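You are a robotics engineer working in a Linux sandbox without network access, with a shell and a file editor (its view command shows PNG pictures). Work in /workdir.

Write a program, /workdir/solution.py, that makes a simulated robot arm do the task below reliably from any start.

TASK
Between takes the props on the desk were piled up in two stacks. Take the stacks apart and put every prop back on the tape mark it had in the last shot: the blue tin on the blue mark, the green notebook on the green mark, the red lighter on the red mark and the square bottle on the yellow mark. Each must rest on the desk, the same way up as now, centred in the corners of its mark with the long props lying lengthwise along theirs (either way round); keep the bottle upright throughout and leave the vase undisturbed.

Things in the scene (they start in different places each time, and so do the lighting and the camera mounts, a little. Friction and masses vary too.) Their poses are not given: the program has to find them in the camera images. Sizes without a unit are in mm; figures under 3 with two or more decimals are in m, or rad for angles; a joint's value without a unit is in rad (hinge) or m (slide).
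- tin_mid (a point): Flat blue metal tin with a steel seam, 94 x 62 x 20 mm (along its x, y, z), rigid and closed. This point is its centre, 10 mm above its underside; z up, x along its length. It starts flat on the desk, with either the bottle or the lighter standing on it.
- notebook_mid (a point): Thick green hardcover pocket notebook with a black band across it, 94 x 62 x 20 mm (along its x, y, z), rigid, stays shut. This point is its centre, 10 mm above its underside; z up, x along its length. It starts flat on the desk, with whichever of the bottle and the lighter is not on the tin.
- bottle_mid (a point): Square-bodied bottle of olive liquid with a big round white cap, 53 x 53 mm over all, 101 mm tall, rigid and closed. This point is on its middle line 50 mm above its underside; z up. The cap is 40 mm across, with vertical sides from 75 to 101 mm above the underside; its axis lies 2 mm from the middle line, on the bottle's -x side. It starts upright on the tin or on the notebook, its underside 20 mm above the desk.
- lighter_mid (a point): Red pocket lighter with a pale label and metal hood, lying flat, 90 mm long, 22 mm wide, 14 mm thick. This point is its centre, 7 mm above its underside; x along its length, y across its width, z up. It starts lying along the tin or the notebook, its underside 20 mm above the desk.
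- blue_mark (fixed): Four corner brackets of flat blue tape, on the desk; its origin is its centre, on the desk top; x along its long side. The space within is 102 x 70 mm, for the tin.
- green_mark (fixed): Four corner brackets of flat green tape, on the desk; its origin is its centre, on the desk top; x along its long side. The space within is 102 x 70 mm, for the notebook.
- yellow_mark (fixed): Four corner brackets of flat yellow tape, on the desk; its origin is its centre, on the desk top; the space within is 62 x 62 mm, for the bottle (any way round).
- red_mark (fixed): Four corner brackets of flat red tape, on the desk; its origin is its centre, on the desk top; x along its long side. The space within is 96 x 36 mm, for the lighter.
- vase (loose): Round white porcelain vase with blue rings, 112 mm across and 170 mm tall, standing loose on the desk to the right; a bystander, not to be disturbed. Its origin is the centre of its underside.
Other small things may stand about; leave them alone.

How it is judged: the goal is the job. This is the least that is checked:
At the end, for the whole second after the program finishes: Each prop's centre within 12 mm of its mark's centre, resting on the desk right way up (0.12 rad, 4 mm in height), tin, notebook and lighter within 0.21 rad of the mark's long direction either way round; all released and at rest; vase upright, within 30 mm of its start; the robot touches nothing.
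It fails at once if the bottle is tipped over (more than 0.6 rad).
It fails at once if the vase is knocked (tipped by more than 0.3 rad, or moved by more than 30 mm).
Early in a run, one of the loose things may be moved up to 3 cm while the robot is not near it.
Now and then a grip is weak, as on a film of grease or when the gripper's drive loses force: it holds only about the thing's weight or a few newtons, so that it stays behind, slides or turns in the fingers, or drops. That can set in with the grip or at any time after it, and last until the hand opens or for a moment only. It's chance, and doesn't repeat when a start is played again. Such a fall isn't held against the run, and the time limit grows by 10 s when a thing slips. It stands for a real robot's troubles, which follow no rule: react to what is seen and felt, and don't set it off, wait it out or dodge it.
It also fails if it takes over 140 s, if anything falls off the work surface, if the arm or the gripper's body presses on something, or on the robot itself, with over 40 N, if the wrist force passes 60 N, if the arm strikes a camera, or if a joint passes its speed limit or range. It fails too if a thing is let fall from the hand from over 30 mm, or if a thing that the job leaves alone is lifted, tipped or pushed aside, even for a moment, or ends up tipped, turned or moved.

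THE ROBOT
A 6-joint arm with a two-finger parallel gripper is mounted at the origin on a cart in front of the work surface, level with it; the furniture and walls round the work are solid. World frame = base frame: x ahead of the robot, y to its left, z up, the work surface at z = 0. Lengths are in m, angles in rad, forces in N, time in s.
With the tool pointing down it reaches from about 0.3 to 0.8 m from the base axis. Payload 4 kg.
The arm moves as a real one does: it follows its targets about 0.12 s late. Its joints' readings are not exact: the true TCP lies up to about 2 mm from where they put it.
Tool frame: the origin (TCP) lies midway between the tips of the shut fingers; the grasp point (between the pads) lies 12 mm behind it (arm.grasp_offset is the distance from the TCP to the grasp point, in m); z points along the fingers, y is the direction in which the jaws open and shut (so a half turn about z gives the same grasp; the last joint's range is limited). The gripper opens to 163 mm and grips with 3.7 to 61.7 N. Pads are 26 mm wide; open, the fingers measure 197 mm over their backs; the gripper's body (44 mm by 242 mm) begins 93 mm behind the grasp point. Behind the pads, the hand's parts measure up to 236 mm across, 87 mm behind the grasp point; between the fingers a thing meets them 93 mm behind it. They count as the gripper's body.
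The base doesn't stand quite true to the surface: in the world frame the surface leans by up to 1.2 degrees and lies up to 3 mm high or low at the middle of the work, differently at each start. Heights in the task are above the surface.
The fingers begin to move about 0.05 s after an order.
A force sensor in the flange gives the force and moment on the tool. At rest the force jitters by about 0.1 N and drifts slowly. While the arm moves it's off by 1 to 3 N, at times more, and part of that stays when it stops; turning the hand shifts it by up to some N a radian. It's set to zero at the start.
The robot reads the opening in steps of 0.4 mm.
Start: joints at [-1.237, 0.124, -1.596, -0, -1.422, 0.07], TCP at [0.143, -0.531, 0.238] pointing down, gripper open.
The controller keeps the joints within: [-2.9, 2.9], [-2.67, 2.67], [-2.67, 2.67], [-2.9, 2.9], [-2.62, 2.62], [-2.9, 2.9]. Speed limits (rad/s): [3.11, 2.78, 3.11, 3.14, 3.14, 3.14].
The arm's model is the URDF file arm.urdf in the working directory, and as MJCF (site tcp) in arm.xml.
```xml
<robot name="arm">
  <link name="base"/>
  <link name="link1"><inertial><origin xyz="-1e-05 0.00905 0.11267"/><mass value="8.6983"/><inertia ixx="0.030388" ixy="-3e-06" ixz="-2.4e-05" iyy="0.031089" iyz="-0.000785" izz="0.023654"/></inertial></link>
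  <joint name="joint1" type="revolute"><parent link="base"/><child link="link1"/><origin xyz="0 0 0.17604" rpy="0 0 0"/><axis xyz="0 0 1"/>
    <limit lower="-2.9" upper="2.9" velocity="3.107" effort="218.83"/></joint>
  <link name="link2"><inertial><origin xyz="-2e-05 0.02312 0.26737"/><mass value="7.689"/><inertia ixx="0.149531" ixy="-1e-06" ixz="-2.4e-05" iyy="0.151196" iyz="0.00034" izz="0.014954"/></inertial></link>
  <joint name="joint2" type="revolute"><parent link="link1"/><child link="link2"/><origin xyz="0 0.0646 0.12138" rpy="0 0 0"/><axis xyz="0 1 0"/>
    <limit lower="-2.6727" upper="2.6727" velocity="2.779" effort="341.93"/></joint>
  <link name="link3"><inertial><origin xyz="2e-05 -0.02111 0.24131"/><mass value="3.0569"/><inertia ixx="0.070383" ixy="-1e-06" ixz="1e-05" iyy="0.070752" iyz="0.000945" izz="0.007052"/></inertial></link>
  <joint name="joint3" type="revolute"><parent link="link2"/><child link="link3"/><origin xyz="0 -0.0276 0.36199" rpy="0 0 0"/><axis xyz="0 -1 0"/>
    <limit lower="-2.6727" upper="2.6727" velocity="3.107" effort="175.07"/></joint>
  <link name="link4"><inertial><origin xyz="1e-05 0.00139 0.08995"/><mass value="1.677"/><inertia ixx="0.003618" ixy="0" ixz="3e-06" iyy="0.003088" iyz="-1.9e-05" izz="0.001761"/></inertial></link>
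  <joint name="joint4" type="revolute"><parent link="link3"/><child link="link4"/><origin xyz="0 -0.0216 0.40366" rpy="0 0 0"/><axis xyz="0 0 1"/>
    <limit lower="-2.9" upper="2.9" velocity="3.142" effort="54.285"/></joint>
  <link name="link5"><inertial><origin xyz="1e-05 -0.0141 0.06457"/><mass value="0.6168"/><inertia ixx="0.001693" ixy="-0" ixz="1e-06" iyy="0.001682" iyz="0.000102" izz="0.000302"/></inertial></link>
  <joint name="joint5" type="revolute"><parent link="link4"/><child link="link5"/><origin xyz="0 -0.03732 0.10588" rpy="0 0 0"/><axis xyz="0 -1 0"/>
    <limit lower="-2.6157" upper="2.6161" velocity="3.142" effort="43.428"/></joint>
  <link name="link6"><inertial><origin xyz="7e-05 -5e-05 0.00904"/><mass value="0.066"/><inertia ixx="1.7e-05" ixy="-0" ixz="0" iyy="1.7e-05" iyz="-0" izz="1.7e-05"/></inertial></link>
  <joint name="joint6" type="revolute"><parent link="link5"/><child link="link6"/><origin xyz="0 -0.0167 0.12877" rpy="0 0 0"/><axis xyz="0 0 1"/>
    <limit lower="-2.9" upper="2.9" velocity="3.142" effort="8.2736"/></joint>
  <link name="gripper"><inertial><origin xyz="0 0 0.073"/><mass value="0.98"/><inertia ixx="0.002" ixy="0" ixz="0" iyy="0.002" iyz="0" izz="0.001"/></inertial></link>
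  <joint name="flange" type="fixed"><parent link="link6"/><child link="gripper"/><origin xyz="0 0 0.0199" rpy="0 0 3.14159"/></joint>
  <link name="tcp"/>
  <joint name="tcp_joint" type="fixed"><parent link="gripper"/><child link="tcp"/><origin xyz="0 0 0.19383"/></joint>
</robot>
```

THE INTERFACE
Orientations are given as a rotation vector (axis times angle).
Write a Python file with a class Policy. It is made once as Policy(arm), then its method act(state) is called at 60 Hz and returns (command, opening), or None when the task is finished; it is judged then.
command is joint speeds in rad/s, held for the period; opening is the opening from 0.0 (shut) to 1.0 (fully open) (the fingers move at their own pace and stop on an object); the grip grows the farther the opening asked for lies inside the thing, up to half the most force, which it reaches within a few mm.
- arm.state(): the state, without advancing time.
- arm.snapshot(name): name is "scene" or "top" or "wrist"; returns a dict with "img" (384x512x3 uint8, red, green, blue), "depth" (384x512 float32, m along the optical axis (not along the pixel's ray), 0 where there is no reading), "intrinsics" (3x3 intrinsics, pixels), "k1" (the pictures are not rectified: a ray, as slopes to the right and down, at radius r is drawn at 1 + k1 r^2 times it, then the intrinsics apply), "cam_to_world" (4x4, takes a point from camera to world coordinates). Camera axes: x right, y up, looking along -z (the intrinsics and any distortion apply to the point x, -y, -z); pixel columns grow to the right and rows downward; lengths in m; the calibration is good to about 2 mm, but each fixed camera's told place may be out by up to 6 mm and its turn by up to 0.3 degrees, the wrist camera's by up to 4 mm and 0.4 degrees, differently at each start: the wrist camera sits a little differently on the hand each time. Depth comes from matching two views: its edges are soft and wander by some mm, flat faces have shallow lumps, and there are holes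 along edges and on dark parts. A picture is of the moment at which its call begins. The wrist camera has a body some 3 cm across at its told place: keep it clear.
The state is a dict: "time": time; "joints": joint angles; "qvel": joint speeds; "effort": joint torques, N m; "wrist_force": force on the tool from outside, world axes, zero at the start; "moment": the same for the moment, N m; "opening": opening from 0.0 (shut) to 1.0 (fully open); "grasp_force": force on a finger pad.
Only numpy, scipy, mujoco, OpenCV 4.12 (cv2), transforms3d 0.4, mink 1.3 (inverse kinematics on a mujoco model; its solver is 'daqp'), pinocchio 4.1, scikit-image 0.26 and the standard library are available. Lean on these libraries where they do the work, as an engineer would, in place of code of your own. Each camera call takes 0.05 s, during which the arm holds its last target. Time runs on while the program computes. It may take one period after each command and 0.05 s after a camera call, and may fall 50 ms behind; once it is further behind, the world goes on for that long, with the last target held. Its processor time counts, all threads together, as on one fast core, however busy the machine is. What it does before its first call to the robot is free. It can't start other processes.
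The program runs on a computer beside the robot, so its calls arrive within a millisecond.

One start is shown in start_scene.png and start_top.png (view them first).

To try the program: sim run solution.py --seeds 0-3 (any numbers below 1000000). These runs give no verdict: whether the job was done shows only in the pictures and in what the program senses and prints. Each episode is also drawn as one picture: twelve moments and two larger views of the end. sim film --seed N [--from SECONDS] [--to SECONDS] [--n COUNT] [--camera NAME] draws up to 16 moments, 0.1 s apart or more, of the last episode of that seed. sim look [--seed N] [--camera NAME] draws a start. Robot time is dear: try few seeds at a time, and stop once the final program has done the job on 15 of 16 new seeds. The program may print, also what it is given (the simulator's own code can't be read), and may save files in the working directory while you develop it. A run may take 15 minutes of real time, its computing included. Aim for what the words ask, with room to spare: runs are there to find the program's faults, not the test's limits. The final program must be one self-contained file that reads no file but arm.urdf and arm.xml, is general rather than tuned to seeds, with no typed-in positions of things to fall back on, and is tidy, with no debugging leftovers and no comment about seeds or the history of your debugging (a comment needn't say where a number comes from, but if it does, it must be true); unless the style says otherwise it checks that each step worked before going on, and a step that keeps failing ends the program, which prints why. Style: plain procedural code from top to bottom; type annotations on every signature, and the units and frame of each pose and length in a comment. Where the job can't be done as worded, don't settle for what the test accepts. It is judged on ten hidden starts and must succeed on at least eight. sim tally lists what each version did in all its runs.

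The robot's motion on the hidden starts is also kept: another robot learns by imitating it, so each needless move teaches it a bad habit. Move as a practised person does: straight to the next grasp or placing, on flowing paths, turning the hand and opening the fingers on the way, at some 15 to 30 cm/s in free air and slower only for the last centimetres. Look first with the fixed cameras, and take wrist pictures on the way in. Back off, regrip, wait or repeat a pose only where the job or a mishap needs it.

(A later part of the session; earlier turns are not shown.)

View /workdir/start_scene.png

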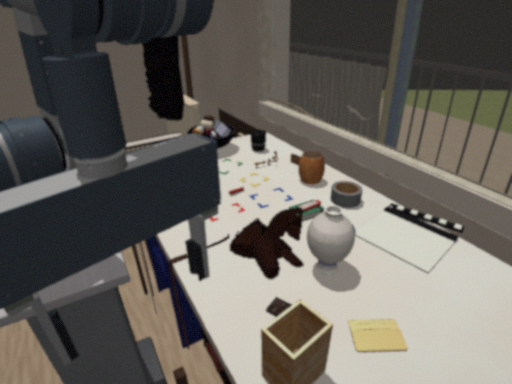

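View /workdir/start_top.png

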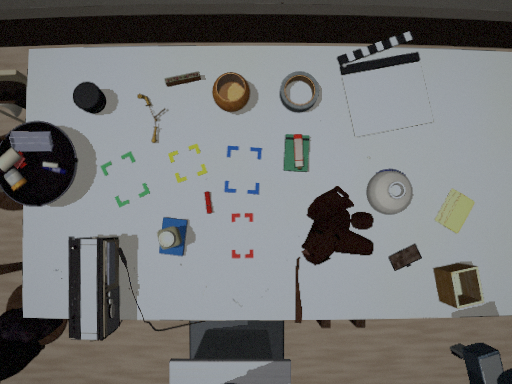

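```bash
cd /workdir; cat > solution.py <<'E'
"""Take two stacks of props apart and put each prop on its tape mark.

The top camera gives the layout and a height map of everything else on the desk. Wrist
pictures, taken on the way to each grasp and each placing, sharpen it.

Lengths are in m, angles in rad, forces in N and times in s. Frames:
  world  the robot's base frame.
  desk   nearly the world frame, but with the desk top at z = 0 and z along its normal.
  tool   origin at the TCP, z along the fingers, y along the jaws' travel.
  hand   the tool frame turned half round its x axis, so that z points up.
  prop   origin in the middle of a prop's underside, x along its length, z up.
A pose is [x, y, z, yaw], in the desk frame unless its comment says otherwise.
"""

import itertools
from collections.abc import Callable, Generator
from dataclasses import dataclass, field
from typing import Any

import cv2
import mink
import mujoco
import numpy as np
from scipy.ndimage import gaussian_filter1d, uniform_filter1d
from scipy.spatial.transform import Rotation

Array = np.ndarray
Command = tuple[Array, float]  # joint speeds in rad/s; opening from 0 to 1
type Steps[Result] = Generator[Command, None, Result]

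PERIOD = 1 / 60  # s
JOINT_SPEED = 2.3  # rad/s, the most any joint is asked for
WRIST_TURN = 2.6  # rad, the most the hand's yaw may differ from its bearing from the base
FULL_OPENING = 0.163  # m between the pads
BODY_HALF_THICKNESS = 0.022  # m, tool x of the gripper body's face
PAD_LENGTH = 0.057  # m along tool z, as the wrist camera sees it on average

CRUISE_SPEED = 0.28  # m/s
CREEP_SPEED = 0.02  # m/s, into contact with the desk
ACCELERATION = 0.7  # m/s^2
TURN_LEVER = 0.17  # m of travel that count as much as 1 rad of yaw
PASSING_MARGIN = 0.02  # m kept from things on the way
WORKING_MARGIN = 0.012  # m wanted round the hand at a grasp or a placing
OPEN_GAP = 0.009  # m between each pad and the prop on the way in
RELEASE_GAP = 0.005  # m between each pad and the prop on the way out
SQUEEZE = 0.016  # m by which the opening asked for lies inside the prop
TOUCH_FORCE = 4.0  # N
BUMP_FORCE = 15.0  # N

CAP_RADIUS = 0.020  # m
CAP_OFFSET = 0.002  # m from the bottle's middle line
SHOULDER_HEIGHT = 0.072  # m above the bottle's underside
TAPE_WIDTH = 0.010  # m
PLACE_TOLERANCE = 0.006  # m from the mark's centre
YAW_TOLERANCE = 0.12  # rad from the mark's direction
MAX_TRIES = 5  # per prop

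REACH_CENTRE = np.array([0.55, 0.0, 0.0, 0.0])  # pose in the middle of the arm's reach
REACH_RADIUS = 0.36  # m searched round it
MAP_CORNER = np.array([0.1, -0.7])  # m, desk xy of the height map's first cell
MAP_CELL = 0.004  # m
MAP_SHAPE = (215, 330)
FINE, COARSE = 0.001, 0.003  # m per pixel of the patches in which shapes are matched


class JobError(Exception):
    """A step failed for good; the message says why."""


@dataclass
class Prop:
    name: str
    size: tuple[float, float, float]  # m along prop x, y, z
    tape: str  # colour of its mark
    space: tuple[float, float]  # m within the mark's brackets, along mark x, y
    bracket: float  # m, outer length of a bracket's arms
    symmetry: float  # rad, the least turn after which it fits the mark again
    pose: Array = field(default_factory=lambda: np.zeros(4))  # pose of the prop frame
    mark: Array = field(default_factory=lambda: np.zeros(4))  # pose of the mark's centre
    handle: Array = field(default_factory=lambda: np.zeros(2))  # m, prop xy of the part gripped
    tries: int = 0


@dataclass
class Grip:
    offset: Array  # pose of the hand in the prop frame
    width: float  # m across the part between the pads
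    cost: float  # m of extra travel that it is worth to avoid this grip


@dataclass
class View:
    camera: Array  # 4x4, camera to desk
    intrinsics: Array  # 3x3, pixels
    k1: float
    image: Array  # red, green, blue
    white: Array  # the desk's red, green, blue
    points: Array  # m, desk xyz of each pixel
    height: Array  # m above the desk for each pixel; NaN for holes and the robot


@dataclass
class Cell:
    """The robot and what it believes about the desk."""

    arm: Any
    joints: mink.Configuration  # the joint targets
    task: mink.FrameTask
    limits: list[mink.Limit]
    props: dict[str, Prop]
    state: dict[str, Any] = field(default_factory=dict)
    pose: Array = field(default_factory=lambda: np.zeros(4))  # the hand's target pose
    velocity: Array = field(default_factory=lambda: np.zeros(4))  # of that pose, per s
    opening: float = FULL_OPENING  # m asked for
    forces: list[Array] = field(default_factory=list)  # N, world axes, one per period
    # Desk frame in the world as [translation in m, rotation vector]: as the hand finds it,
    # as the top camera sees it, and the two filter stages that ease the hand over to it.
    desk: Array = field(default_factory=lambda: np.zeros(6))
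    top_desk: Array = field(default_factory=lambda: np.zeros(6))
    eased_desk: Array = field(default_factory=lambda: np.zeros((2, 6)))
    mount_error: Array = field(default_factory=lambda: np.zeros(3))  # m, wrist camera, tool frame
    rays: dict[str, Array] = field(default_factory=dict)  # per camera and pixel, at unit depth
    heights: Array = field(default_factory=lambda: np.zeros(MAP_SHAPE, np.float32))  # m, no props


# ---------------------------------------------------------------- geometry


def turned(xy: Array, yaw: float) -> Array:
    """Points xy turned about the origin by yaw."""
    c, s = np.cos(yaw), np.sin(yaw)
    return xy @ np.array([[c, s], [-s, c]])


def compose(frame: Array, local: Array) -> Array:
    """The pose that is `local` when seen from the pose `frame`."""
    return frame + np.r_[turned(local[:2], frame[3]), local[2:]]


def relative(frame: Array, pose: Array) -> Array:
    """`pose` as seen from the pose `frame`."""
    step = pose - frame
    return np.r_[turned(step[:2], -frame[3]), step[2:]]


def wrapped(angle: float, period: float) -> float:
    """The angle nearest zero that differs from `angle` by whole periods."""
    return (angle + period / 2) % period - period / 2


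def matrix(placement: Array) -> Array:
    """4x4 transform for [translation in m, rotation vector]."""
    transform = np.eye(4)
    transform[:3, :3] = Rotation.from_rotvec(placement[3:]).as_matrix()
    transform[:3, 3] = placement[:3]
    return transform


def transformed(points: Array, transform: Array) -> Array:
    """An image of xyz points (m) taken through a 4x4 transform."""
    return cv2.transform(points, transform[:3])


def tool_in_world(cell: Cell) -> Array:
    """4x4, tool to world, from the joint readings."""
    reading = mink.Configuration(cell.joints.model, cell.state["joints"])
    return reading.get_transform_frame_to_world("tcp", "site").as_matrix()


def hand_pose(cell: Cell) -> Array:
    """The hand's pose from the joint readings."""
    tool = np.linalg.inv(matrix(cell.desk)) @ tool_in_world(cell)
    yaw = np.arctan2(tool[1, 0], tool[0, 0])
    return np.r_[tool[:3, 3], cell.pose[3] + wrapped(yaw - cell.pose[3], 2 * np.pi)]


def jaw_width(cell: Cell) -> float:
    """The opening that is read, in m."""
    return cell.state["opening"] * FULL_OPENING


def fit_plane(points: Array, tolerances: tuple[float, ...]) -> Array:
    """[a, b, c] of z = a x + b y + c through most of the points (m), trimmed in stages."""
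    rows = np.c_[points[:, :2], np.ones(len(points))]
    plane = np.array([0.0, 0.0, np.median(points[:, 2])])
    for tolerance in tolerances:
        close = np.abs(rows @ plane - points[:, 2]) < tolerance
        plane = np.linalg.lstsq(rows[close], points[close, 2], rcond=None)[0]
    return plane


def plane_frame(plane: Array, pivot: Array) -> Array:
    """[translation in m, rotation vector] of a frame whose z = 0 is the gently leaning plane
    and in which the point `pivot` (m) keeps its x and y."""
    lean = np.array([plane[1], -plane[0], 0.0])
    above = pivot[2] - plane @ [pivot[0], pivot[1], 1.0]
    return np.r_[pivot - Rotation.from_rotvec(lean).apply([pivot[0], pivot[1], above]), lean]


# ---------------------------------------------------------------- pictures


def snapshot(cell: Cell, name: str) -> tuple[dict[str, Any], Array]:
    """A picture and its pixels' points (m, camera frame; NaN where there is no depth)."""
    picture = cell.arm.snapshot(name)
    if name not in cell.rays:
        rows, columns = np.indices(picture["depth"].shape)
        k = picture["intrinsics"]
        drawn = np.dstack([(columns - k[0, 2]) / k[0, 0], (rows - k[1, 2]) / k[1, 1]])
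        x, y = drawn[..., 0].astype(np.float32), drawn[..., 1].astype(np.float32)
        scale = np.ones_like(x)
        for _ in range(5):
            scale = 1 + np.float32(picture["k1"]) * (x * x + y * y) / scale**2
        cell.rays[name] = np.dstack([x / scale, -y / scale, -np.ones_like(x)])
    depth = cv2.medianBlur(picture["depth"], 5 if name == "top" else 3)
    depth[depth <= 0] = np.nan
    return picture, cell.rays[name] * depth[..., None]


def calibrate_wrist_camera(cell: Cell) -> None:
    """Find how far the wrist camera is off its told place from where it sees the hand."""
    picture, points = snapshot(cell, "wrist")
    points = transformed(points, np.linalg.inv(tool_in_world(cell)) @ picture["cam_to_world"])
    x, y, z = points[points[..., 2] < 0].T  # m, tool frame
    half = jaw_width(cell) / 2
    body = (z < -0.110) & (z > -0.135) & (np.abs(y) < 0.04)
    shanks = (np.abs(z + 0.071) < 0.007) & (np.abs(x) < 0.007) & (np.abs(y) > half)
    if min(body.sum(), (shanks & (y < 0)).sum(), (shanks & (y > 0)).sum()) < 20:
        raise JobError("the wrist camera does not see the fingers")
    dx = np.median(x[body]) - BODY_HALF_THICKNESS
    dy = (np.median(y[shanks & (y < 0)]) + np.median(y[shanks & (y > 0)])) / 2
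    pad_ends = np.abs(np.abs(y - dy) - half - 0.0045) < 0.0025
    pad_ends &= (np.abs(np.abs(x - dx) - 0.008) < 0.003) & (np.abs(z + PAD_LENGTH) < 0.007)
    dz = np.median(z[pad_ends]) + PAD_LENGTH if pad_ends.any() else 0.0
    cell.mount_error = np.array([dx, dy, dz])


def make_view(cell: Cell, picture: dict[str, Any], points: Array, camera: Array, tool: Array) -> View:
    """Bring a picture into the desk frame; `camera` and `tool` are 4x4, to the desk frame."""
    x, y, z = cv2.split(transformed(points, np.linalg.inv(tool) @ camera))  # m, tool frame
    points = transformed(points, camera)
    height = points[..., 2].copy()
    fingers = (z < 0.002) & (np.abs(np.abs(y) - jaw_width(cell) / 2 - 0.009) < 0.012)
    body = (z < -0.09) & (np.abs(y) < 0.13)
    robot = (height > 0.22) | ((fingers | body) & (np.abs(x) < 0.03))
    height[cv2.dilate(robot.astype(np.uint8), np.ones((7, 7), np.uint8)) > 0] = np.nan
    white = np.median(picture["img"][::4, ::4][np.abs(height[::4, ::4]) < 0.003], axis=0)
    return View(camera, picture["intrinsics"], picture["k1"], picture["img"], white, points, height)


def desk_plane(points: Array, transform: Array) -> Array:
    """Fit the desk top to a picture's points (m) once they are taken through `transform`."""
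    sample = transformed(points[::6, ::6], transform).reshape(-1, 3)
    sample = sample[(np.abs(sample[:, 2]) < 0.025) & (sample[:, 0] > 0.3)]
    if len(sample) < 200:
        raise JobError("a camera does not see the desk")
    return fit_plane(sample, (0.02, 0.008, 0.005, 0.004))


def top_view(cell: Cell) -> View:
    """Take a top picture. The first one sets up the desk frame."""
    picture, points = snapshot(cell, "top")
    if not cell.top_desk.any():
        cell.top_desk = plane_frame(desk_plane(points, picture["cam_to_world"]), REACH_CENTRE[:3])
        cell.desk = cell.top_desk.copy()
    camera = np.linalg.inv(matrix(cell.top_desk)) @ picture["cam_to_world"]
    tool = np.linalg.inv(matrix(cell.desk)) @ tool_in_world(cell)
    return make_view(cell, picture, points, camera, tool)


def wrist_view(cell: Cell) -> View:
    """Take a wrist picture and correct the desk's height under the hand by it."""
    picture, points = snapshot(cell, "wrist")
    to_desk = np.linalg.inv(matrix(cell.desk))
    tool, camera = to_desk @ tool_in_world(cell), to_desk @ picture["cam_to_world"]
    camera[:3, 3] -= tool[:3, :3] @ cell.mount_error
    plane = desk_plane(points, camera)
    cell.desk[2] += plane @ [tool[0, 3], tool[1, 3], 1.0]
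    levelled = np.linalg.inv(matrix(plane_frame(plane, tool[:3, 3])))
    return make_view(cell, picture, points, levelled @ camera, levelled @ tool)


def project(view: View, points: Array) -> Array:
    """Pixel column and row for an image of points (m, desk frame)."""
    x, y, z = cv2.split(transformed(points.astype(np.float32), np.linalg.inv(view.camera)))
    depth = np.maximum(-z, 0.01)
    x, y = x / depth, -y / depth
    scale = 1 + np.float32(view.k1) * np.minimum(x * x + y * y, 2.0)
    k = view.intrinsics.astype(np.float32)
    return cv2.merge([k[0, 0] * x * scale + k[0, 2], k[1, 1] * y * scale + k[1, 2]])


def patch_at(view: View, centre: Array, z: float, half: int, step: float) -> tuple[Array, Array]:
    """Colour (desk = 1) and height (m) seen through a level square round desk xy `centre`, at
    height z. It has `half` pixels of `step` m each way; columns run along x and rows along y."""
    span = np.arange(-half, half + 1, dtype=np.float32) * np.float32(step)
    x, y = np.meshgrid(span + np.float32(centre[0]), span + np.float32(centre[1]))
    pixels = project(view, cv2.merge([x, y, np.full_like(x, z)]))
    colour = cv2.remap(view.image, pixels, None, cv2.INTER_LINEAR)
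    height = cv2.remap(view.height, pixels, None, cv2.INTER_LINEAR, borderValue=np.nan)
    return colour / view.white.astype(np.float32), height


def tint(colour: Array, name: str) -> Array:
    """How strongly pixels show the named colour: 0 for grey, about 0.5 for tape."""
    red, green, blue = cv2.split(colour)
    if name == "yellow":
        excess = np.minimum(red, green) - blue
    else:
        channels = {"red": red, "green": green, "blue": blue}
        excess = channels.pop(name) - np.maximum(*channels.values())
    return excess / ((red + green + blue) / 3 + 0.1)


# ---------------------------------------------------------------- finding marks and props


def make_template(inside: Callable[[Array, Array], Array], radius: float) -> dict[float, Array]:
    """Weights for each pixel size: they add up to 1 on the shape and to -1 on a band round it.
    `inside` takes |x| and |y| in m; the shape lies within `radius` m of its centre."""
    half = 3 * int((radius + 0.009) / COARSE) + 1
    y, x = np.abs(np.mgrid[-half : half + 1, -half : half + 1]) * FINE
    shape = inside(x, y).astype(np.float32)
    band = cv2.dilate(shape, cv2.getStructuringElement(cv2.MORPH_ELLIPSE, (13, 13))) - shape
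    fine = shape / shape.sum() - band / band.sum()
    return {FINE: fine, COARSE: 9 * cv2.resize(fine, None, fx=1 / 3, fy=1 / 3, interpolation=cv2.INTER_AREA)}


def make_templates(props: dict[str, Prop]) -> dict[str, dict[float, Array]]:
    """Templates of the props' outlines, of their marks (by colour) and of the bottle's cap."""
    templates = {"cap": make_template(lambda x, y: np.hypot(x, y) < CAP_RADIUS, CAP_RADIUS)}
    for prop in props.values():
        a, b = np.array(prop.size[:2]) / 2
        corner = 0.009 if prop.name == "bottle" else 0.001  # m, radius
        templates[prop.name] = make_template(
            lambda x, y: np.hypot((x - a + corner).clip(0), (y - b + corner).clip(0)) < corner,
            np.hypot(a, b),
        )
        a, b = np.array(prop.space) / 2 + TAPE_WIDTH
        templates[prop.tape] = make_template(
            lambda x, y: (np.minimum(a - x, b - y) > 0)
            & (np.minimum(a - x, b - y) < TAPE_WIDTH)
            & (np.maximum(a - x, b - y) < prop.bracket),
            np.hypot(a, b),
        )
    return templates


def turned_template(template: Array, yaw: float) -> Array:
    middle = (len(template) - 1) / 2
    turn = cv2.getRotationMatrix2D((middle, middle), -np.degrees(yaw), 1.0)
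    return cv2.warpAffine(template, turn, template.shape)


def match_shape(
    view: View,
    shape: str,
    evidence: Callable[[Array, Array], Array],
    z: float,
    guess: Array,
    radius: float,
    turn: float,
) -> tuple[Array, float]:
    """Fit a shape at height z (m), within `radius` m and `turn` rad of the pose `guess`.

    `evidence` turns colour and height into +1 (shape), -1 (not) or 0 (can't tell). Returns the
    pose and the share of the shape that was seen, which is 0 if the picture speaks against it.
    """
    pose = guess.copy()
    stages = [(FINE, 0.004, min(turn, 0.06), 0.03)]
    if radius > 0.004:
        stages.insert(0, (COARSE, radius, turn, 0.1))
    for step, reach, swing, yaw_step in stages:
        template, slack = TEMPLATES[shape][step], round(reach / step)
        votes = evidence(*patch_at(view, pose, z, len(template) // 2 + slack, step))
        if (votes > 0).sum() * step**2 < 2e-4:
            return guess, 0.0
        turns = yaw_step * np.arange(-round(swing / yaw_step), round(swing / yaw_step) + 1)
        templates = [turned_template(template, pose[3] + angle) for angle in turns]
        scores = np.array([cv2.matchTemplate(votes, each, cv2.TM_CCORR) for each in templates])
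        best, row, column = np.unravel_index(scores.argmax(), scores.shape)
        index = np.array([best, row, column], float)
        if step == FINE:
            weights = np.exp((scores - scores.max()) / 0.015)
            index = (np.indices(scores.shape) * weights).sum(axis=(1, 2, 3)) / weights.sum()
        pose += [(index[2] - slack) * step, (index[1] - slack) * step, 0, turns[0] + index[0] * yaw_step]
    agreement = templates[best] * votes[row : row + len(template), column : column + len(template)]
    seen = agreement[templates[best] > 0].sum()
    return pose, seen if agreement.sum() > 0.6 * np.abs(agreement).sum() else 0.0


def find_mark(view: View, prop: Prop, guess: Array, radius: float, turn: float) -> tuple[Array, float]:
    """Pose of the prop's mark and the share of it seen; `radius` in m and `turn` in rad."""

    def evidence(colour: Array, height: Array) -> Array:
        return np.where(height < 0.008, np.clip(tint(colour, prop.tape) / 0.2 - 1, -1, 1), 0)

    return match_shape(view, prop.tape, evidence, 0.0, guess, radius, turn)


def face_height(view: View, pose: Array, z: float) -> float:
    """Height (m) of the face seen round desk xy `pose` at about height z; NaN if it is hidden."""
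    height = patch_at(view, pose, z, 3, 0.002)[1]
    return np.nanmedian(height) if np.isfinite(height).mean() > 0.3 else np.nan


def find_flat_prop(view: View, prop: Prop, guess: Array, radius: float, turn: float) -> tuple[Array, float]:
    """Pose of tin, notebook or lighter at the height of `guess`, and the share of it seen."""
    thickness = prop.size[2]
    middle = guess[2] + thickness / 2

    def evidence(colour: Array, height: Array) -> Array:
        if prop.name == "lighter":
            own = np.maximum(tint(colour, "blue"), tint(colour, "green")) < 0.06
        else:
            own = tint(colour, prop.tape) > 0.06
        return (own & (height > middle) & (height < middle + 0.025)) - (height < middle).astype(np.float32)

    pose, seen = match_shape(view, prop.name, evidence, middle + thickness / 4, guess, radius, turn)
    underside = face_height(view, pose, guess[2] + thickness) - thickness
    if abs(underside - guess[2]) < 0.012:
        pose = np.r_[pose[:2], max(underside, 0.0), pose[3]]
    return pose, seen


def find_bottle(view: View, prop: Prop, guess: Array, radius: float) -> tuple[Array, float]:
    """Pose of the upright bottle at the height of `guess`, and the share of its cap seen.
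    Notes in the prop on which side the cap sits."""
    top, shoulder = guess[2] + prop.size[2], guess[2] + SHOULDER_HEIGHT

    def cap_evidence(colour: Array, height: Array) -> Array:
        return (np.abs(height - top) < 0.01) - (height < top - 0.01).astype(np.float32)

    def body_evidence(colour: Array, height: Array) -> Array:
        return (np.abs(height - shoulder) < 0.01) - (height < shoulder - 0.01).astype(np.float32)

    cap, seen = match_shape(view, "cap", cap_evidence, top - 0.005, guess, radius, 0.0)
    if seen < 0.5:
        return guess, 0.0
    body, body_seen = match_shape(view, "bottle", body_evidence, shoulder - 0.006, cap, 0.005, np.pi / 4)
    if body_seen > 0.15:
        handle = relative(body, cap)[:2]
        prop.handle = handle * CAP_OFFSET / max(np.linalg.norm(handle), CAP_OFFSET)
        cap[3] = body[3]
    return compose(cap, np.r_[-prop.handle, 0, 0]), seen


def find_prop(view: View, prop: Prop, guess: Array, radius: float, turn: float) -> tuple[Array, float]:
    """Pose of a prop within `radius` m and `turn` rad of `guess`, and the share of it seen."""
    if prop.name == "bottle":
        return find_bottle(view, prop, guess, radius)
    return find_flat_prop(view, prop, guess, radius, turn)


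def box_corners(prop: Prop, margin: float) -> Array:
    """The 2x4 corners (m, desk frame) of the prop's box, grown by `margin` m."""
    signs = np.array([[1, 1], [1, -1], [-1, -1], [-1, 1]])
    xy = prop.pose[:2] + turned(signs * (np.array(prop.size[:2]) / 2 + margin), prop.pose[3])
    return np.array([np.c_[xy, np.full(4, prop.pose[2] + z)] for z in (0.0, prop.size[2] + margin)])


def update_map(cell: Cell, view: View, close_up: bool) -> None:
    """Enter all that the view shows, other than props and robot, in the height map."""
    hidden = np.isnan(view.height).astype(np.uint8)
    if close_up:
        # Along the edges of things the depth is a blend of near and far.
        steps = cv2.morphologyEx(np.nan_to_num(view.height), cv2.MORPH_GRADIENT, np.ones((3, 3)))
        hidden = cv2.dilate(hidden, np.ones((3, 3))) | (steps > 0.008)
    for prop in cell.props.values():
        outline = project(view, box_corners(prop, 0.007)).reshape(-1, 2).astype(np.int32)
        cv2.fillConvexPoly(hidden, cv2.convexHull(outline), 1)
    every = np.s_[::2, ::2] if close_up else np.s_[:, :]
    shown = hidden[every] == 0
    x, y, z = view.points[every][shown].T
    if not close_up:
        # Low bumps with the desk's own colour are lumps in the depth.
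        z = np.where((z < 0.009) & (view.image[..., 2][shown] > 0.75 * view.white[2]), 0, z)
    i, j = ((x - MAP_CORNER[0]) // MAP_CELL).astype(int), ((y - MAP_CORNER[1]) // MAP_CELL).astype(int)
    within = (i >= 0) & (i < MAP_SHAPE[0]) & (j >= 0) & (j < MAP_SHAPE[1])
    fresh = np.full(MAP_SHAPE, -1, np.float32)
    np.maximum.at(fresh.ravel(), (i * MAP_SHAPE[1] + j)[within], z[within])
    # Tall things may overhang the desk that is seen beside them, so they are never lowered.
    keep = (fresh == -1) | (cell.heights > np.maximum(fresh, 0.04))
    cell.heights = np.where(keep, cell.heights, fresh)
    for prop in cell.props.values():
        if prop.pose[2] < 0.025:
            footprint = (box_corners(prop, 0.003)[0, :, :2] - MAP_CORNER) // MAP_CELL
            cv2.fillConvexPoly(cell.heights, footprint[:, ::-1].astype(np.int32), 0.0)


def survey(cell: Cell) -> None:
    """Find the marks, the two stacks and the obstacles in a top picture."""
    view = top_view(cell)
    for prop in cell.props.values():
        prop.mark, seen = find_mark(view, prop, REACH_CENTRE, REACH_RADIUS, prop.symmetry / 2)
        if seen < 0.3:
            raise JobError(f"the {prop.tape} mark is not to be seen")
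    bases = [cell.props["tin"], cell.props["notebook"]]
    for base in bases:
        base.pose, seen = find_prop(view, base, REACH_CENTRE, REACH_RADIUS, np.pi / 2)
        base.pose[2] = 0.0
        if seen < 0.12:
            raise JobError(f"the {base.name} is not to be seen")
    for prop in (cell.props["bottle"], cell.props["lighter"]):
        finds = [find_prop(view, prop, b.pose + [0, 0, b.size[2], 0], 0.04, np.pi / 2) for b in bases]
        which = int(finds[1][1] > finds[0][1]) if len(finds) > 1 else 0
        prop.pose, seen = finds[which]
        prop.pose[2] = bases.pop(which).size[2]
        if seen < 0.4:
            raise JobError(f"the {prop.name} is not to be seen on a stack")
    update_map(cell, view, close_up=False)


def align_with_marks(cell: Cell, view: View) -> None:
    """Slide the desk frame, and the view with it, so that the marks lie where the wrist camera
    sees them. The marks nearest the hand count most."""
    shifts, weights = [], []  # m, desk xy
    for prop in cell.props.values():
        distance = np.linalg.norm(prop.mark[:2] - cell.pose[:2])
        if distance < 0.25:
            pose, seen = find_mark(view, prop, prop.mark, 0.015, 0.0)
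            if seen > 0.3:
                shifts.append(pose[:2] - prop.mark[:2])
                weights.append(seen**2 / (distance**2 + 0.05**2))
    if shifts:
        shift = np.average(shifts, axis=0, weights=weights)
        cell.desk[:3] += matrix(cell.desk)[:3, :2] @ shift
        view.camera[:2, 3] -= shift
        view.points[..., :2] -= shift.astype(np.float32)


def track_prop(view: View, prop: Prop, wanted: bool) -> bool:
    """Update the prop's pose if the view shows enough of it; less will do if it is `wanted`."""
    pose, seen = find_prop(view, prop, prop.pose, 0.045, 0.5)
    found = seen > (0.45 if wanted else 0.6)
    if found:
        prop.pose = pose
    return found


def look_round(cell: Cell, view: View, skip: Prop) -> None:
    """Update the other props near the hand and the height map from a wrist view."""
    for prop in cell.props.values():
        if prop is not skip and np.linalg.norm(prop.pose[:2] - cell.pose[:2]) < 0.2:
            track_prop(view, prop, wanted=False)
    update_map(cell, view, close_up=True)


def look_for(cell: Cell, prop: Prop) -> bool:
    """Take a wrist picture of a prop that is expected near its last known pose."""
    view = wrist_view(cell)
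    align_with_marks(cell, view)
    found = track_prop(view, prop, wanted=True)
    if found:
        look_round(cell, view, prop)
    return found


def look_at_load(cell: Cell, prop: Prop, grip: Grip) -> float:
    """Take a wrist picture while carrying and correct the grip by how the prop sits in the hand.
    Returns how far (m) it hangs lower at one end for having turned between the pads."""
    view = wrist_view(cell)
    align_with_marks(cell, view)
    hand = hand_pose(cell)
    prop.pose = compose(hand, relative(grip.offset, np.zeros(4)))
    points = view.points[::2, ::2][np.isfinite(view.height[::2, ::2])]
    points = np.c_[turned(points[:, :2] - hand[:2], -hand[3]), points[:, 2] - hand[2]]  # m, hand frame
    x, y, z = points.T
    top = prop.size[2] - grip.offset[2]  # m, hand z
    across = abs(wrapped(grip.offset[3], np.pi)) < np.pi / 4
    length = 2 * CAP_RADIUS if prop.name == "bottle" else prop.size[0 if across else 1]  # m, hand x
    strip = (np.abs(y) < grip.width / 2 - 0.005) & (z > -0.012) & (z < top + 0.025)
    middle = strip & (np.abs(x) < min(0.012, length / 2 - 0.004))
    droop = 0.0
    if middle.sum() > 10:
        plane = fit_plane(points[middle], (0.01, 0.003))
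        rows = np.c_[x, y, np.ones_like(x)]
        face = (np.abs(y) < grip.width / 2 - 0.005) & (np.abs(x) < length)
        for _ in range(2):
            on_face = face & (np.abs(rows @ plane - z) < 0.003)
            plane = np.linalg.lstsq(rows[on_face], z[on_face], rcond=None)[0]
        pitch = np.arctan(plane[0])
        droop = abs(np.sin(pitch)) * (prop.size[0] if prop.name == "bottle" else length) / 2
        held = relative(grip.offset, np.zeros(4))  # pose of the prop in the hand frame
        held[2] = plane[2] - prop.size[2]
        ends = np.percentile(x[on_face], [0.5, 99.5])
        if prop.name != "bottle" and abs(np.ptp(ends) - length * np.cos(pitch)) < 0.008:
            held[0] = ends.mean()
        grip.offset = relative(held, np.zeros(4))
        prop.pose = compose(hand, held)
    if droop < 0.005:
        look_round(cell, view, prop)
    return droop


# ---------------------------------------------------------------- planning


def obstacles(cell: Cell, poses: dict[str, Array]) -> Array:
    """Top points (m, desk xyz) of all in the height map and of the named props at these poses."""
    i, j = np.nonzero(cell.heights > 0.005)
    columns = [np.c_[MAP_CORNER + (np.c_[i, j] + 0.5) * MAP_CELL, cell.heights[i, j] + 0.003]]
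    for name, pose in poses.items():
        length, width, height = cell.props[name].size
        xy = np.mgrid[-0.5:0.5:12j, -0.5:0.5:9j].reshape(2, -1).T * [length, width]
        columns.append(np.c_[pose[:2] + turned(xy, pose[3]), np.full(len(xy), pose[2] + height)])
    return np.concatenate(columns).astype(np.float32)


def hand_boxes(opening: float, fingers_from: float) -> Array:
    """Rows of centre x, y, half size x, y and underside z (m, hand frame) for the hand's parts.
    The fingers fill |y| from `fingers_from` to their backs at this opening (both in m)."""
    back = opening / 2 + 0.017
    centre, half = (back + fingers_from) / 2, (back - fingers_from) / 2
    return np.array(
        [
            [0.0, centre, 0.013, half, 0.0],  # fingers
            [0.0, -centre, 0.013, half, 0.0],
            [0.0, 0.0, 0.022, opening / 2 + 0.037, 0.098],  # their carriages
            [0.0, 0.0, 0.022, 0.121, 0.104],  # body
            [0.055, -0.022, 0.04, 0.022, 0.15],  # camera
        ],
        np.float32,
    )


def load_box(prop: Prop, grip: Grip) -> Array:
    """The held prop as a row like those of hand_boxes."""
    held = relative(grip.offset, np.zeros(4))
    c, s = abs(np.cos(held[3])), abs(np.sin(held[3]))
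    half = np.array([[c, s], [s, c]]) @ prop.size[:2] / 2
    return np.array([[*held[:2], *half, held[2]]], np.float32)


def side_gaps(pose: Array, boxes: Array, points: Array) -> tuple[Array, Array]:
    """For the hand at `pose`: level distance (m) from each box to each of the points near it,
    and the TCP height (m) at which that box's underside would be level with the point."""
    dx, dy = points[:, 0] - np.float32(pose[0]), points[:, 1] - np.float32(pose[1])
    near = dx * dx + dy * dy < 0.15**2
    dx, dy = dx[near], dy[near]
    c, s = np.float32(np.cos(pose[3])), np.float32(np.sin(pose[3]))
    gap_x = np.maximum(np.abs(c * dx + s * dy - boxes[:, :1]) - boxes[:, 2:3], 0)
    gap_y = np.maximum(np.abs(c * dy - s * dx - boxes[:, 1:2]) - boxes[:, 3:4], 0)
    return np.sqrt(gap_x * gap_x + gap_y * gap_y), points[near, 2] - boxes[:, 4:]


def clearance(pose: Array, boxes: Array, points: Array) -> float:
    """Least distance (m) from the boxes, with the hand at `pose`, to the obstacles."""
    gaps, levels = side_gaps(pose, boxes, points)
    return float(np.sqrt((gaps**2 + np.maximum(pose[2] - levels, 0) ** 2).min(initial=1.0)))


def crowding(pose: Array, opening: float, points: Array) -> float:
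    """Cost, in m of travel, of working at `pose` this close to things; infinite if touching."""
    room = clearance(pose, hand_boxes(opening, opening / 2 - OPEN_GAP), points)
    return 2.0 * max(1 - room / WORKING_MARGIN, 0) ** 2 if room > 0.001 else np.inf


def near_points(points: Array, pose: Array, radius: float) -> Array:
    """The points within `radius` m of the pose, along desk x and y."""
    return points[(np.abs(points[:, 0] - pose[0]) < radius) & (np.abs(points[:, 1] - pose[1]) < radius)]


def possible_grips(prop: Prop) -> list[Grip]:
    """Ways of holding a prop; each can also be taken with the hand turned half round."""
    length, width, height = prop.size
    if prop.name == "bottle":
        turns = np.arange(6) * np.pi / 6
        return [Grip(np.r_[prop.handle, height - 0.022, turn], 2 * CAP_RADIUS, 0.0) for turn in turns]
    lighter = prop.name == "lighter"
    z = 0.004 if lighter else 0.005
    grips = [Grip(np.array([x, 0, z, 0]), width, 25 * abs(x)) for x in (0, -0.01, 0.01, -0.02, 0.02)]
    return grips + [Grip(np.array([0, 0, z, np.pi / 2]), length, 0.45 if lighter else 0.12)]


def within_wrist_range(pose: Array) -> bool:
    return abs(pose[3] - np.arctan2(pose[1], pose[0])) < WRIST_TURN


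def equivalent_poses(pose: Array, period: float, yaw: float) -> list[Array]:
    """The two poses that differ from `pose` by whole periods of turn and are nearest `yaw`."""
    first = yaw + wrapped(pose[3] - yaw, period)
    return [np.r_[pose[:3], angle] for angle in (first, first - np.copysign(period, first - yaw))]


def choose_placing(prop: Prop, grip: Grip, yaw: float, points: Array) -> tuple[float, Array]:
    """Cost (m) and pose of the best way to hold the prop on its mark, coming from `yaw`."""
    options = []
    for mark in equivalent_poses(prop.mark, prop.symmetry, yaw - grip.offset[3]):
        pose = compose(mark, grip.offset)
        cost = TURN_LEVER * abs(pose[3] - yaw) if within_wrist_range(pose) else np.inf
        if not options or cost < options[0][0]:
            options.append((cost + crowding(pose, grip.width + 2 * RELEASE_GAP, points), pose))
    return min(options, key=lambda option: option[0])


def choose_grip(prop: Prop, yaw: float, points: Array) -> tuple[float, Grip | None, Array]:
    """Cost (m), grip and final hand pose of the best way to move a prop, coming from `yaw`."""
    at_prop, at_mark = near_points(points, prop.pose, 0.16), near_points(points, prop.mark, 0.16)
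    best = (np.inf, None, prop.mark)
    for grip in possible_grips(prop):
        for pose in equivalent_poses(compose(prop.pose, grip.offset), np.pi, yaw):
            cost = grip.cost + TURN_LEVER * abs(pose[3] - yaw)
            if cost >= best[0] or not within_wrist_range(pose):
                continue
            choice = Grip(np.r_[grip.offset[:3], pose[3] - prop.pose[3]], grip.width, grip.cost)
            cost += crowding(pose, grip.width + 2 * OPEN_GAP, at_prop)
            placing_cost, placing = choose_placing(prop, choice, pose[3], at_mark)
            if cost + placing_cost < best[0]:
                best = (cost + placing_cost, choice, placing)
    return best


def other_poses(cell: Cell, prop: Prop, placed: tuple[str, ...] = ()) -> dict[str, Array]:
    """Poses of the other props, supposing those named in `placed` to be on their marks."""
    return {n: p.mark if n in placed else p.pose for n, p in cell.props.items() if p is not prop}


def overlap(first: Prop, first_pose: Array, second: Prop, second_pose: Array) -> bool:
    """Whether the two props' footprints overlap at these poses."""
    rectangles = [
        (tuple(1000 * pose[:2]), tuple(1000 * np.array(prop.size[:2])), np.degrees(pose[3]))
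        for prop, pose in ((first, first_pose), (second, second_pose))
    ]
    return cv2.rotatedRectangleIntersection(*rectangles)[0] != cv2.INTERSECT_NONE


def is_blocked(cell: Cell, prop: Prop, others: dict[str, Array]) -> bool:
    """Whether another prop, at its pose in `others`, lies on this one or on its mark."""
    return any(
        overlap(prop, prop.mark, cell.props[name], pose)
        or (pose[2] > prop.pose[2] + 0.004 and overlap(prop, prop.pose, cell.props[name], pose))
        for name, pose in others.items()
    )


def is_home(prop: Prop) -> bool:
    return (
        np.linalg.norm(prop.pose[:2] - prop.mark[:2]) < PLACE_TOLERANCE
        and prop.pose[2] < 0.004
        and abs(wrapped(prop.pose[3] - prop.mark[3], prop.symmetry)) < YAW_TOLERANCE
    )


def choose_next(cell: Cell, names: list[str]) -> Prop:
    """The first prop in the order that has least travel and leaves the hand most room."""
    costs: dict[tuple[str, tuple[str, ...]], float] = {}  # m, by prop and props moved before it
    totals = {}
    for order in itertools.permutations(names):
        total, position = 0.0, cell.pose[:2]
        for count, name in enumerate(order):
            prop, key = cell.props[name], (name, tuple(sorted(order[:count])))
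            if key not in costs:
                others = other_poses(cell, prop, key[1])
                blocked = is_blocked(cell, prop, others)
                costs[key] = np.inf if blocked else min(choose_grip(prop, 0.0, obstacles(cell, others))[0], 9.0)
                bottle = others.get("bottle")
                if bottle is not None:
                    # Keeping clear of the tall bottle lengthens a carry that passes it.
                    line = np.linspace(prop.pose[:2], prop.mark[:2], 10)
                    costs[key] += 2 * max(0.1 - np.linalg.norm(line - bottle[:2], axis=1).min(), 0)
            total += costs[key] + np.linalg.norm(prop.pose[:2] - position)
            position = prop.mark[:2]
            if total == np.inf:
                break
        totals[order] = total
    order = min(totals, key=totals.get)
    if totals[order] == np.inf:
        raise JobError("the props block each other's marks")
    return cell.props[order[0]]


def upper_hull(heights: Array) -> Array:
    """The taut line over evenly spaced heights (m)."""
    hull, last = heights.copy(), 0
    while last < len(heights) - 1:
        slopes = (heights[last + 1 :] - heights[last]) / np.arange(1, len(heights) - last)
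        count = int(slopes.argmax()) + 1
        hull[last : last + count + 1] = np.linspace(heights[last], heights[last + count], count + 1)
        last += count
    return hull


def travel(poses: Array) -> Array:
    """Distance (m) from the first to each of the poses along them, turning included."""
    return np.r_[0, np.cumsum(np.linalg.norm(np.diff(poses, axis=0) * [1, 1, 1, TURN_LEVER], axis=1))]


def resampled(poses: Array, along: Array, at: Array) -> Array:
    return np.column_stack([np.interp(at, along, column) for column in poses.T])


def plan_route(start: Array, goal: Array, boxes: Array, points: Array, ends: tuple[float, float]) -> Array:
    """Poses that lead straight up, over or round the obstacles, and straight down to `goal`.
    `ends` are the least TCP heights (m) at which the level part begins and ends."""
    span = goal - start
    points = near_points(points, (start + goal) / 2, np.abs(span[:2]).max() / 2 + 0.22)
    share = np.linspace(0, 1, int(travel(np.array([start, goal]))[-1] / 0.02) + 3)
    sideways = np.array([-span[1], span[0], 0, 0]) / max(np.linalg.norm(span[:2]), 0.1)
    best_cost, best = np.inf, None
    for bow in (0.0, 0.04, -0.04, 0.08, -0.08, 0.12, -0.12):  # m
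        poses = start + np.outer(share, span) + np.outer(4 * bow * share * (1 - share), sideways)
        poses[:, 2] = np.linspace(*ends, len(poses))
        if travel(np.vstack([start, poses, goal]))[-1] + 0.02 > best_cost:
            continue
        floor = poses[:, 2].copy()
        for index, pose in enumerate(poses):
            gaps, levels = side_gaps(pose, boxes, points)
            floor[index] = max(floor[index], levels[gaps < PASSING_MARGIN].max(initial=-1) + PASSING_MARGIN)
        climb = (floor - poses[:, 2]).max()
        poses[:, 2] = upper_hull(floor)
        route = np.vstack([start, poses, goal])
        cost = travel(route)[-1] + 1.5 * max(climb - 0.02, 0)
        if cost < best_cost:
            best_cost, best = cost, route
    return best


def timed_path(route: Array, rounding: float, creep: float) -> Array:
    """One pose per period along the route, with its corners rounded over `rounding` m and the
    last `creep` m taken at creeping speed."""
    along = travel(route)
    poses = resampled(route, along, np.linspace(0, along[-1], int(along[-1] / 0.001) + 2))
    half = min(int(rounding / 0.002), len(poses) - 1)
    padded = np.pad(poses, ((half, half), (0, 0)), mode="reflect", reflect_type="odd")
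    poses = uniform_filter1d(padded, 2 * half + 1, axis=0)[half : half + len(poses)]
    along = travel(poses)
    room = np.minimum(along, np.maximum(along[-1] - creep - along, 0))
    speed = np.minimum(np.sqrt(CREEP_SPEED**2 + 2 * ACCELERATION * room), CRUISE_SPEED)
    times = np.r_[0, np.cumsum(2 * np.diff(along) / (speed[1:] + speed[:-1]))]
    path = resampled(poses, times, np.arange(-2, times[-1] / PERIOD + 3) * PERIOD)
    return gaussian_filter1d(path, 1.5, axis=0, mode="nearest")


def bent(path: Array, shift: Array, height: float) -> Array:
    """The path eased over by the pose `shift` before it sinks below `height` m."""
    count = min(max(int((path[:, 2] > height).sum()), 12), len(path))
    share = np.minimum(np.arange(1, len(path) + 1) / count, 1)
    return path + np.outer(share**2 * (3 - 2 * share), shift)


def look_index(path: Array, distance: float) -> int:
    """Index at which a path has risen clear of its start and has `distance` m to go, level."""
    near = np.linalg.norm(path[:, :2] - path[-1, :2], axis=1) < distance
    near &= np.abs(path[:, 3] - path[-1, 3]) < 0.5
    risen = path[:, 2] >= min(path[0, 2] + 0.03, path[:, 2].max() - 0.002)
    return max(int(near.argmax()), int(risen.argmax()))


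# ---------------------------------------------------------------- moving


def step_to(cell: Cell, pose: Array) -> Steps[None]:
    """Send the hand's target to `pose` in one period."""
    cell.velocity, cell.pose = (pose - cell.pose) / PERIOD, pose.copy()
    cell.eased_desk[0] += 0.2 * (cell.desk - cell.eased_desk[0])
    cell.eased_desk[1] += 0.2 * (cell.eased_desk[0] - cell.eased_desk[1])
    tool = np.eye(4)  # tool to desk
    tool[:3, :3] = Rotation.from_euler("xz", [np.pi, pose[3]]).as_matrix()
    tool[:3, 3] = pose[:3]
    cell.task.set_target(mink.SE3.from_matrix(matrix(cell.eased_desk[1]) @ tool))
    speeds = mink.solve_ik(cell.joints, [cell.task], PERIOD, "daqp", 1e-6, limits=cell.limits)
    cell.joints.integrate_inplace(speeds, PERIOD)
    yield speeds, float(np.clip(cell.opening / FULL_OPENING, 0, 1))
    cell.forces.append(cell.state["wrist_force"])


def force_change(cell: Cell) -> Array:
    """How the wrist force (N, world axes) differs from that of the past half second."""
    return cell.forces[-1] - np.median(cell.forces[-36:], axis=0)


def bumped(cell: Cell) -> bool:
    return np.linalg.norm(force_change(cell)) > BUMP_FORCE


def follow(cell: Cell, path: Array, stop: Callable[[], bool]) -> Steps[bool]:
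    """Follow the path's poses, one per period. Returns False as soon as `stop` says so."""
    for pose in path:
        yield from step_to(cell, pose)
        if stop():
            return False
    return True


def brake(cell: Cell) -> Steps[None]:
    """Come to rest: gently in free air, and back to where the hand is if it has met something."""
    if bumped(cell):
        yield from follow(cell, np.linspace(cell.pose, hand_pose(cell), 4)[1:], lambda: False)
        return
    velocity = cell.velocity.copy()
    for share in np.linspace(1, 0, 9)[1:]:
        yield from step_to(cell, cell.pose + share * velocity * PERIOD)


def move_jaws(cell: Cell, opening: float) -> Steps[None]:
    """Ask for an opening (m) and hold still until the fingers are there or have stopped."""
    cell.opening = opening
    widths = []
    for _ in range(60):
        yield from step_to(cell, cell.pose)
        widths.append(jaw_width(cell))
        if abs(widths[-1] - opening) < 0.0015 or (len(widths) > 9 and np.ptp(widths[-4:]) < 0.0005):
            return


def rise_to(cell: Cell, height: float) -> Steps[None]:
    """Lift the hand straight up to this TCP height (m)."""
    if height > cell.pose[2] + 0.002:
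        route = np.array([cell.pose, np.r_[cell.pose[:2], height, cell.pose[3]]])
        yield from follow(cell, timed_path(route, 0.0, 0.0), lambda: False)


def empty_path(cell: Cell, goal: Array, opening: float, height: float) -> tuple[Array, float]:
    """Path for the empty hand, which comes down on `goal` from at least `height` m, and the TCP
    height (m) above which the fingers are clear of what they start beside."""
    points = obstacles(cell, {name: prop.pose for name, prop in cell.props.items()})
    boxes = hand_boxes(max(opening, cell.opening), 0.0)
    gaps, levels = side_gaps(cell.pose, boxes[:2], points)
    clear = levels[gaps < PASSING_MARGIN].max(initial=0.0)
    route = plan_route(cell.pose, goal, boxes, points, (max(cell.pose[2], clear + 0.04), height))
    return timed_path(route, 0.075, 0.0), clear


def follow_empty(cell: Cell, path: Array, opening: float, clear: float) -> Steps[bool]:
    """Follow a path, going over to `opening` (m) once the TCP is above `clear` m."""
    for pose in path:
        if pose[2] > clear + 0.02:
            cell.opening = opening
        yield from step_to(cell, pose)
        if bumped(cell):
            return False
    return True


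# ---------------------------------------------------------------- the job


def search(cell: Cell, prop: Prop) -> Steps[None]:
    """Find a prop that is not where it should be, from above the place where it last was."""
    for height in (prop.size[2] + 0.11, 0.26):  # m, TCP
        goal = np.r_[prop.pose[:2], height, cell.pose[3]]
        opening = max(cell.opening, prop.size[1] + 2 * OPEN_GAP)
        path, clear = empty_path(cell, goal, opening, height)
        yield from follow_empty(cell, path, opening, clear)
        view = wrist_view(cell)
        align_with_marks(cell, view)
        for underside in (0.0, cell.props["tin"].size[2]):
            guess = np.r_[prop.pose[:2], underside, prop.pose[3]]
            pose, seen = find_prop(view, prop, guess, 0.6 * height, np.pi / 2)
            if seen > 0.6:
                prop.pose = pose
                look_round(cell, view, prop)
                return
    raise JobError(f"the {prop.name} is not to be found the right way up")


def approach(cell: Cell, prop: Prop) -> Steps[Grip | None]:
    """Bring the open fingers round the prop, looking on the way in. None if that fell through."""
    grip = choose_grip(prop, cell.pose[3], obstacles(cell, other_poses(cell, prop)))[1]
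    if grip is None:
        raise JobError(f"there is no room for the hand at the {prop.name} or at its mark")
    goal, opening = compose(prop.pose, grip.offset), grip.width + 2 * OPEN_GAP
    top = prop.pose[2] + prop.size[2]  # m
    path, clear = empty_path(cell, goal, opening, top + 0.055)
    look = look_index(path, 0.035)
    if (yield from follow_empty(cell, path[:look], opening, clear)):
        if not look_for(cell, prop):
            print(f"The {prop.name} is not where it was; looking for it.")
            yield from brake(cell)
            yield from search(cell, prop)
            return None
        if prop.name == "bottle":
            grip.offset = np.r_[prop.handle, grip.offset[2], goal[3] - prop.pose[3]]
        shift = compose(prop.pose, grip.offset) - goal
        points = obstacles(cell, other_poses(cell, prop))
        cost = grip.cost + crowding(goal + shift, opening, points)
        cost += choose_placing(prop, grip, goal[3] + shift[3], points)[0]
        if cost > 1.0 and choose_grip(prop, goal[3], points)[0] < cost - 0.5 or cost == np.inf:
            print(f"There is less room at the {prop.name} than it seemed; choosing another grip.")
            yield from brake(cell)
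            return None
        cell.opening = opening
        if (yield from follow(cell, bent(path[look:], shift, top + 0.012), lambda: bumped(cell))):
            return grip
    print(f"The hand met something on the way to the {prop.name}.")
    yield from brake(cell)
    yield from rise_to(cell, top + 0.06)
    yield from search(cell, prop)
    return None


def grasp(cell: Cell, prop: Prop, grip: Grip) -> Steps[bool]:
    """Close the fingers and check that they hold the prop; they open again if not."""
    # The round cap sinks into the pads' grooves.
    width = grip.width - (0.006 if prop.name == "bottle" else 0.0)  # m, expected reading
    yield from move_jaws(cell, width - SQUEEZE)
    if abs(jaw_width(cell) - width) > 0.007 or cell.state["grasp_force"] < 10:
        print(f"The grip on the {prop.name} is poor; taking it again.")
        yield from move_jaws(cell, grip.width + 2 * OPEN_GAP)
        return False
    grip.offset[2] = hand_pose(cell)[2] - prop.pose[2]
    return True


def carry(cell: Cell, prop: Prop, grip: Grip) -> Steps[bool]:
    """Carry the held prop to its mark, looking on the way in, and lower it until it touches.
    Returns False if it has slipped out of the fingers."""
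    width = jaw_width(cell)

    def lost() -> bool:
        return jaw_width(cell) < width - 0.005 and cell.state["grasp_force"] < 1

    def touched() -> bool:
        return force_change(cell)[2] > (TOUCH_FORCE if cell.pose[2] < goal[2] + droop + 0.015 else BUMP_FORCE)

    points = obstacles(cell, other_poses(cell, prop))
    goal = choose_placing(prop, grip, cell.pose[3], points)[1]
    resting = compose(goal, relative(grip.offset, np.zeros(4)))  # pose of the prop on its mark
    boxes = np.vstack([hand_boxes(grip.width, 0.0), load_box(prop, grip)])
    overshoot = np.array([0, 0, 0.008, 0])  # m that the path runs on below the expected touch
    route = plan_route(cell.pose, goal - overshoot, boxes, points, (cell.pose[2] + 0.038, goal[2] + 0.04))
    path = timed_path(route, 0.06, overshoot[2] + 0.002)
    look, droop = look_index(path, 0.05), 0.0
    if (yield from follow(cell, path[:look], lambda: lost() or bumped(cell))):
        droop = look_at_load(cell, prop, grip)
        shift = compose(resting, grip.offset) + [0, 0, droop, 0] - goal
        path = bent(path[look:], shift, goal[2] + 0.015)
        goal = compose(resting, grip.offset)
        if (yield from follow(cell, path, lambda: lost() or touched())):
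            deeper = np.linspace(cell.pose, goal - 2 * overshoot, int((droop + 0.008) / CREEP_SPEED / PERIOD))
            yield from follow(cell, deeper, lambda: lost() or touched())
    prop.pose = compose(hand_pose(cell), relative(grip.offset, np.zeros(4)))
    if lost():
        print(f"The {prop.name} slipped out of the fingers.")
        yield from brake(cell)
        return False
    if prop.pose[2] > droop + 0.025:
        raise JobError(f"the hand met something while carrying the {prop.name}")
    prop.pose[2] = 0.0
    return True


def release(cell: Cell, grip: Grip) -> Steps[None]:
    """Take the pressure off the desk while the fingers open."""
    cell.opening = grip.width + 2 * RELEASE_GAP
    yield from follow(cell, np.linspace(cell.pose, hand_pose(cell), 4)[1:], lambda: False)
    yield from move_jaws(cell, cell.opening)


def move_prop(cell: Cell, prop: Prop) -> Steps[None]:
    """One try at moving a prop to its mark. Afterwards its pose is the one last seen."""
    grip = yield from approach(cell, prop)
    if grip is None or not (yield from grasp(cell, prop, grip)):
        return
    if not (yield from carry(cell, prop, grip)):
        yield from search(cell, prop)
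        return
    yield from release(cell, grip)
    if not look_for(cell, prop):
        yield from search(cell, prop)
    if not is_home(prop):
        print(f"The {prop.name} is not square on its mark; placing it again.")


def final_check(cell: Cell) -> Steps[None]:
    """Lift the hand clear and see from the top camera whether a prop has left its mark."""
    yield from rise_to(cell, cell.pose[2] + 0.07)
    view = top_view(cell)
    for prop in cell.props.values():
        pose, seen = find_prop(view, prop, prop.pose, 0.045, 0.5)
        if seen > 0.6 and np.linalg.norm(pose[:2] - prop.mark[:2]) > 0.009:
            print(f"The {prop.name} has left its mark.")
            prop.pose = pose


def run(cell: Cell) -> Steps[None]:
    """The whole job."""
    cell.joints.update(cell.state["joints"])
    cell.pose = hand_pose(cell)
    cell.forces.append(cell.state["wrist_force"])
    try:
        calibrate_wrist_camera(cell)
        survey(cell)
        while astray := [name for name, prop in cell.props.items() if not is_home(prop)]:
            prop = choose_next(cell, astray)
            if prop.tries == MAX_TRIES:
                raise JobError(f"the {prop.name} is not on its mark after {MAX_TRIES} tries")
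            prop.tries += 1
            yield from move_prop(cell, prop)
            if all(is_home(each) for each in cell.props.values()):
                yield from final_check(cell)
        print("All four props are on their marks.")
    except JobError as error:
        print(f"Stopping: {error}.")
        yield from brake(cell)


def make_props() -> dict[str, Prop]:
    props = [
        Prop("tin", (0.094, 0.062, 0.020), "blue", (0.102, 0.070), 0.031, np.pi),
        Prop("notebook", (0.094, 0.062, 0.020), "green", (0.102, 0.070), 0.031, np.pi),
        Prop("lighter", (0.090, 0.022, 0.014), "red", (0.096, 0.036), 0.022, np.pi),
        Prop("bottle", (0.053, 0.053, 0.101), "yellow", (0.062, 0.062), 0.026, np.pi / 2),
    ]
    return {prop.name: prop for prop in props}


TEMPLATES = make_templates(make_props())


class Policy:
    def __init__(self, arm: Any) -> None:
        cv2.setNumThreads(1)
        model = mujoco.MjModel.from_xml_path("arm.xml")
        speeds = {model.joint(index).name: JOINT_SPEED for index in range(model.njnt)}
        limits = [mink.ConfigurationLimit(model), mink.VelocityLimit(model, speeds)]
        task = mink.FrameTask("tcp", "site", position_cost=1.0, orientation_cost=1.0)
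        self.cell = Cell(arm, mink.Configuration(model), task, limits, make_props())
        self.steps = run(self.cell)

    def act(self, state: dict[str, Any]) -> Command | None:
        self.cell.state = state
        return next(self.steps, None)
E
cat > off.py <<'E'
import os; os.environ['OPENBLAS_NUM_THREADS']='1'
import pickle,glob,time,numpy as np,cv2,copy
import solution as S
np.set_printoptions(precision=1,suppress=True,linewidth=170)
class Arm:
    def snapshot(s,n): return copy.deepcopy(s.p[n])
f=lambda p:(p*[1000,1000,1000,57.3])
def T(fn,*a):
    t=time.process_time();r=fn(*a);print('   ',fn.__name__,round((time.process_time()-t)*1000),'ms');return r
for fn in sorted(glob.glob('data/[ph]_*.pkl')):
    d=pickle.load(open(fn,'rb'));a=Arm();P=S.Policy(a);c=P.cell
    pics=[]
    if isinstance(d,dict): a.p=d;c.state=d['st']
    else: pics=d[0];a.p=dict(top=pics[0],wrist=pics[1]);c.state=pics[0]['st']
    c.pose=S.hand_pose(c)
    T(S.calibrate_wrist_camera,c);T(S.survey,c);print(fn,c.mount_error*1000)
    for p in c.props.values(): print(p.name,f(p.pose),f(p.mark),p.handle*1000)
    n=T(S.choose_next,c,list(c.props));print(n.name)
    for w in pics[2:]:
        if w['name']!='wrist':continue
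        a.p['wrist']=w;c.state=w['st'];c.pose=S.hand_pose(c);t=time.process_time()
        v=S.wrist_view(c);t1=time.process_time();S.align_with_marks(c,v);t2=time.process_time();S.look_round(c,v,None);t3=time.process_time()
        print('hand',f(c.pose),(c.desk-c.top_desk)[:3]*1000,np.diff([t,t1,t2,t3])*1000)
        print('    ',*[f'{p.name} {f(q)} {s:.2f}' for p in c.props.values() for q,s in [S.find_prop(v,p,p.pose,.045,.5)] if s>0],c.props['bottle'].handle*1000)
        print('        ',*[f'{p.tape} {f(q-p.mark)} {s:.2f}' for p in c.props.values() for q,s in [S.find_mark(v,p,p.mark,.015,.06)] if s>0])
E
python off.py
```

```text
    calibrate_wrist_camera 35 ms
Traceback (most recent call last):
  File "/workdir/off.py", line 16, in <module>
    T(S.calibrate_wrist_camera,c);T(S.survey,c);print(fn,c.mount_error*1000)
                                  ~^^^^^^^^^^^^
  File "/workdir/off.py", line 9, in T
    t=time.process_time();r=fn(*a);print('   ',fn.__name__,round((time.process_time()-t)*1000),'ms');return r
                            ~~^^^^
  File "/workdir/solution.py", line 510, in survey
    raise JobError(f"the {prop.name} is not to be seen on a stack")
solution.JobError: the bottle is not to be seen on a stack
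```

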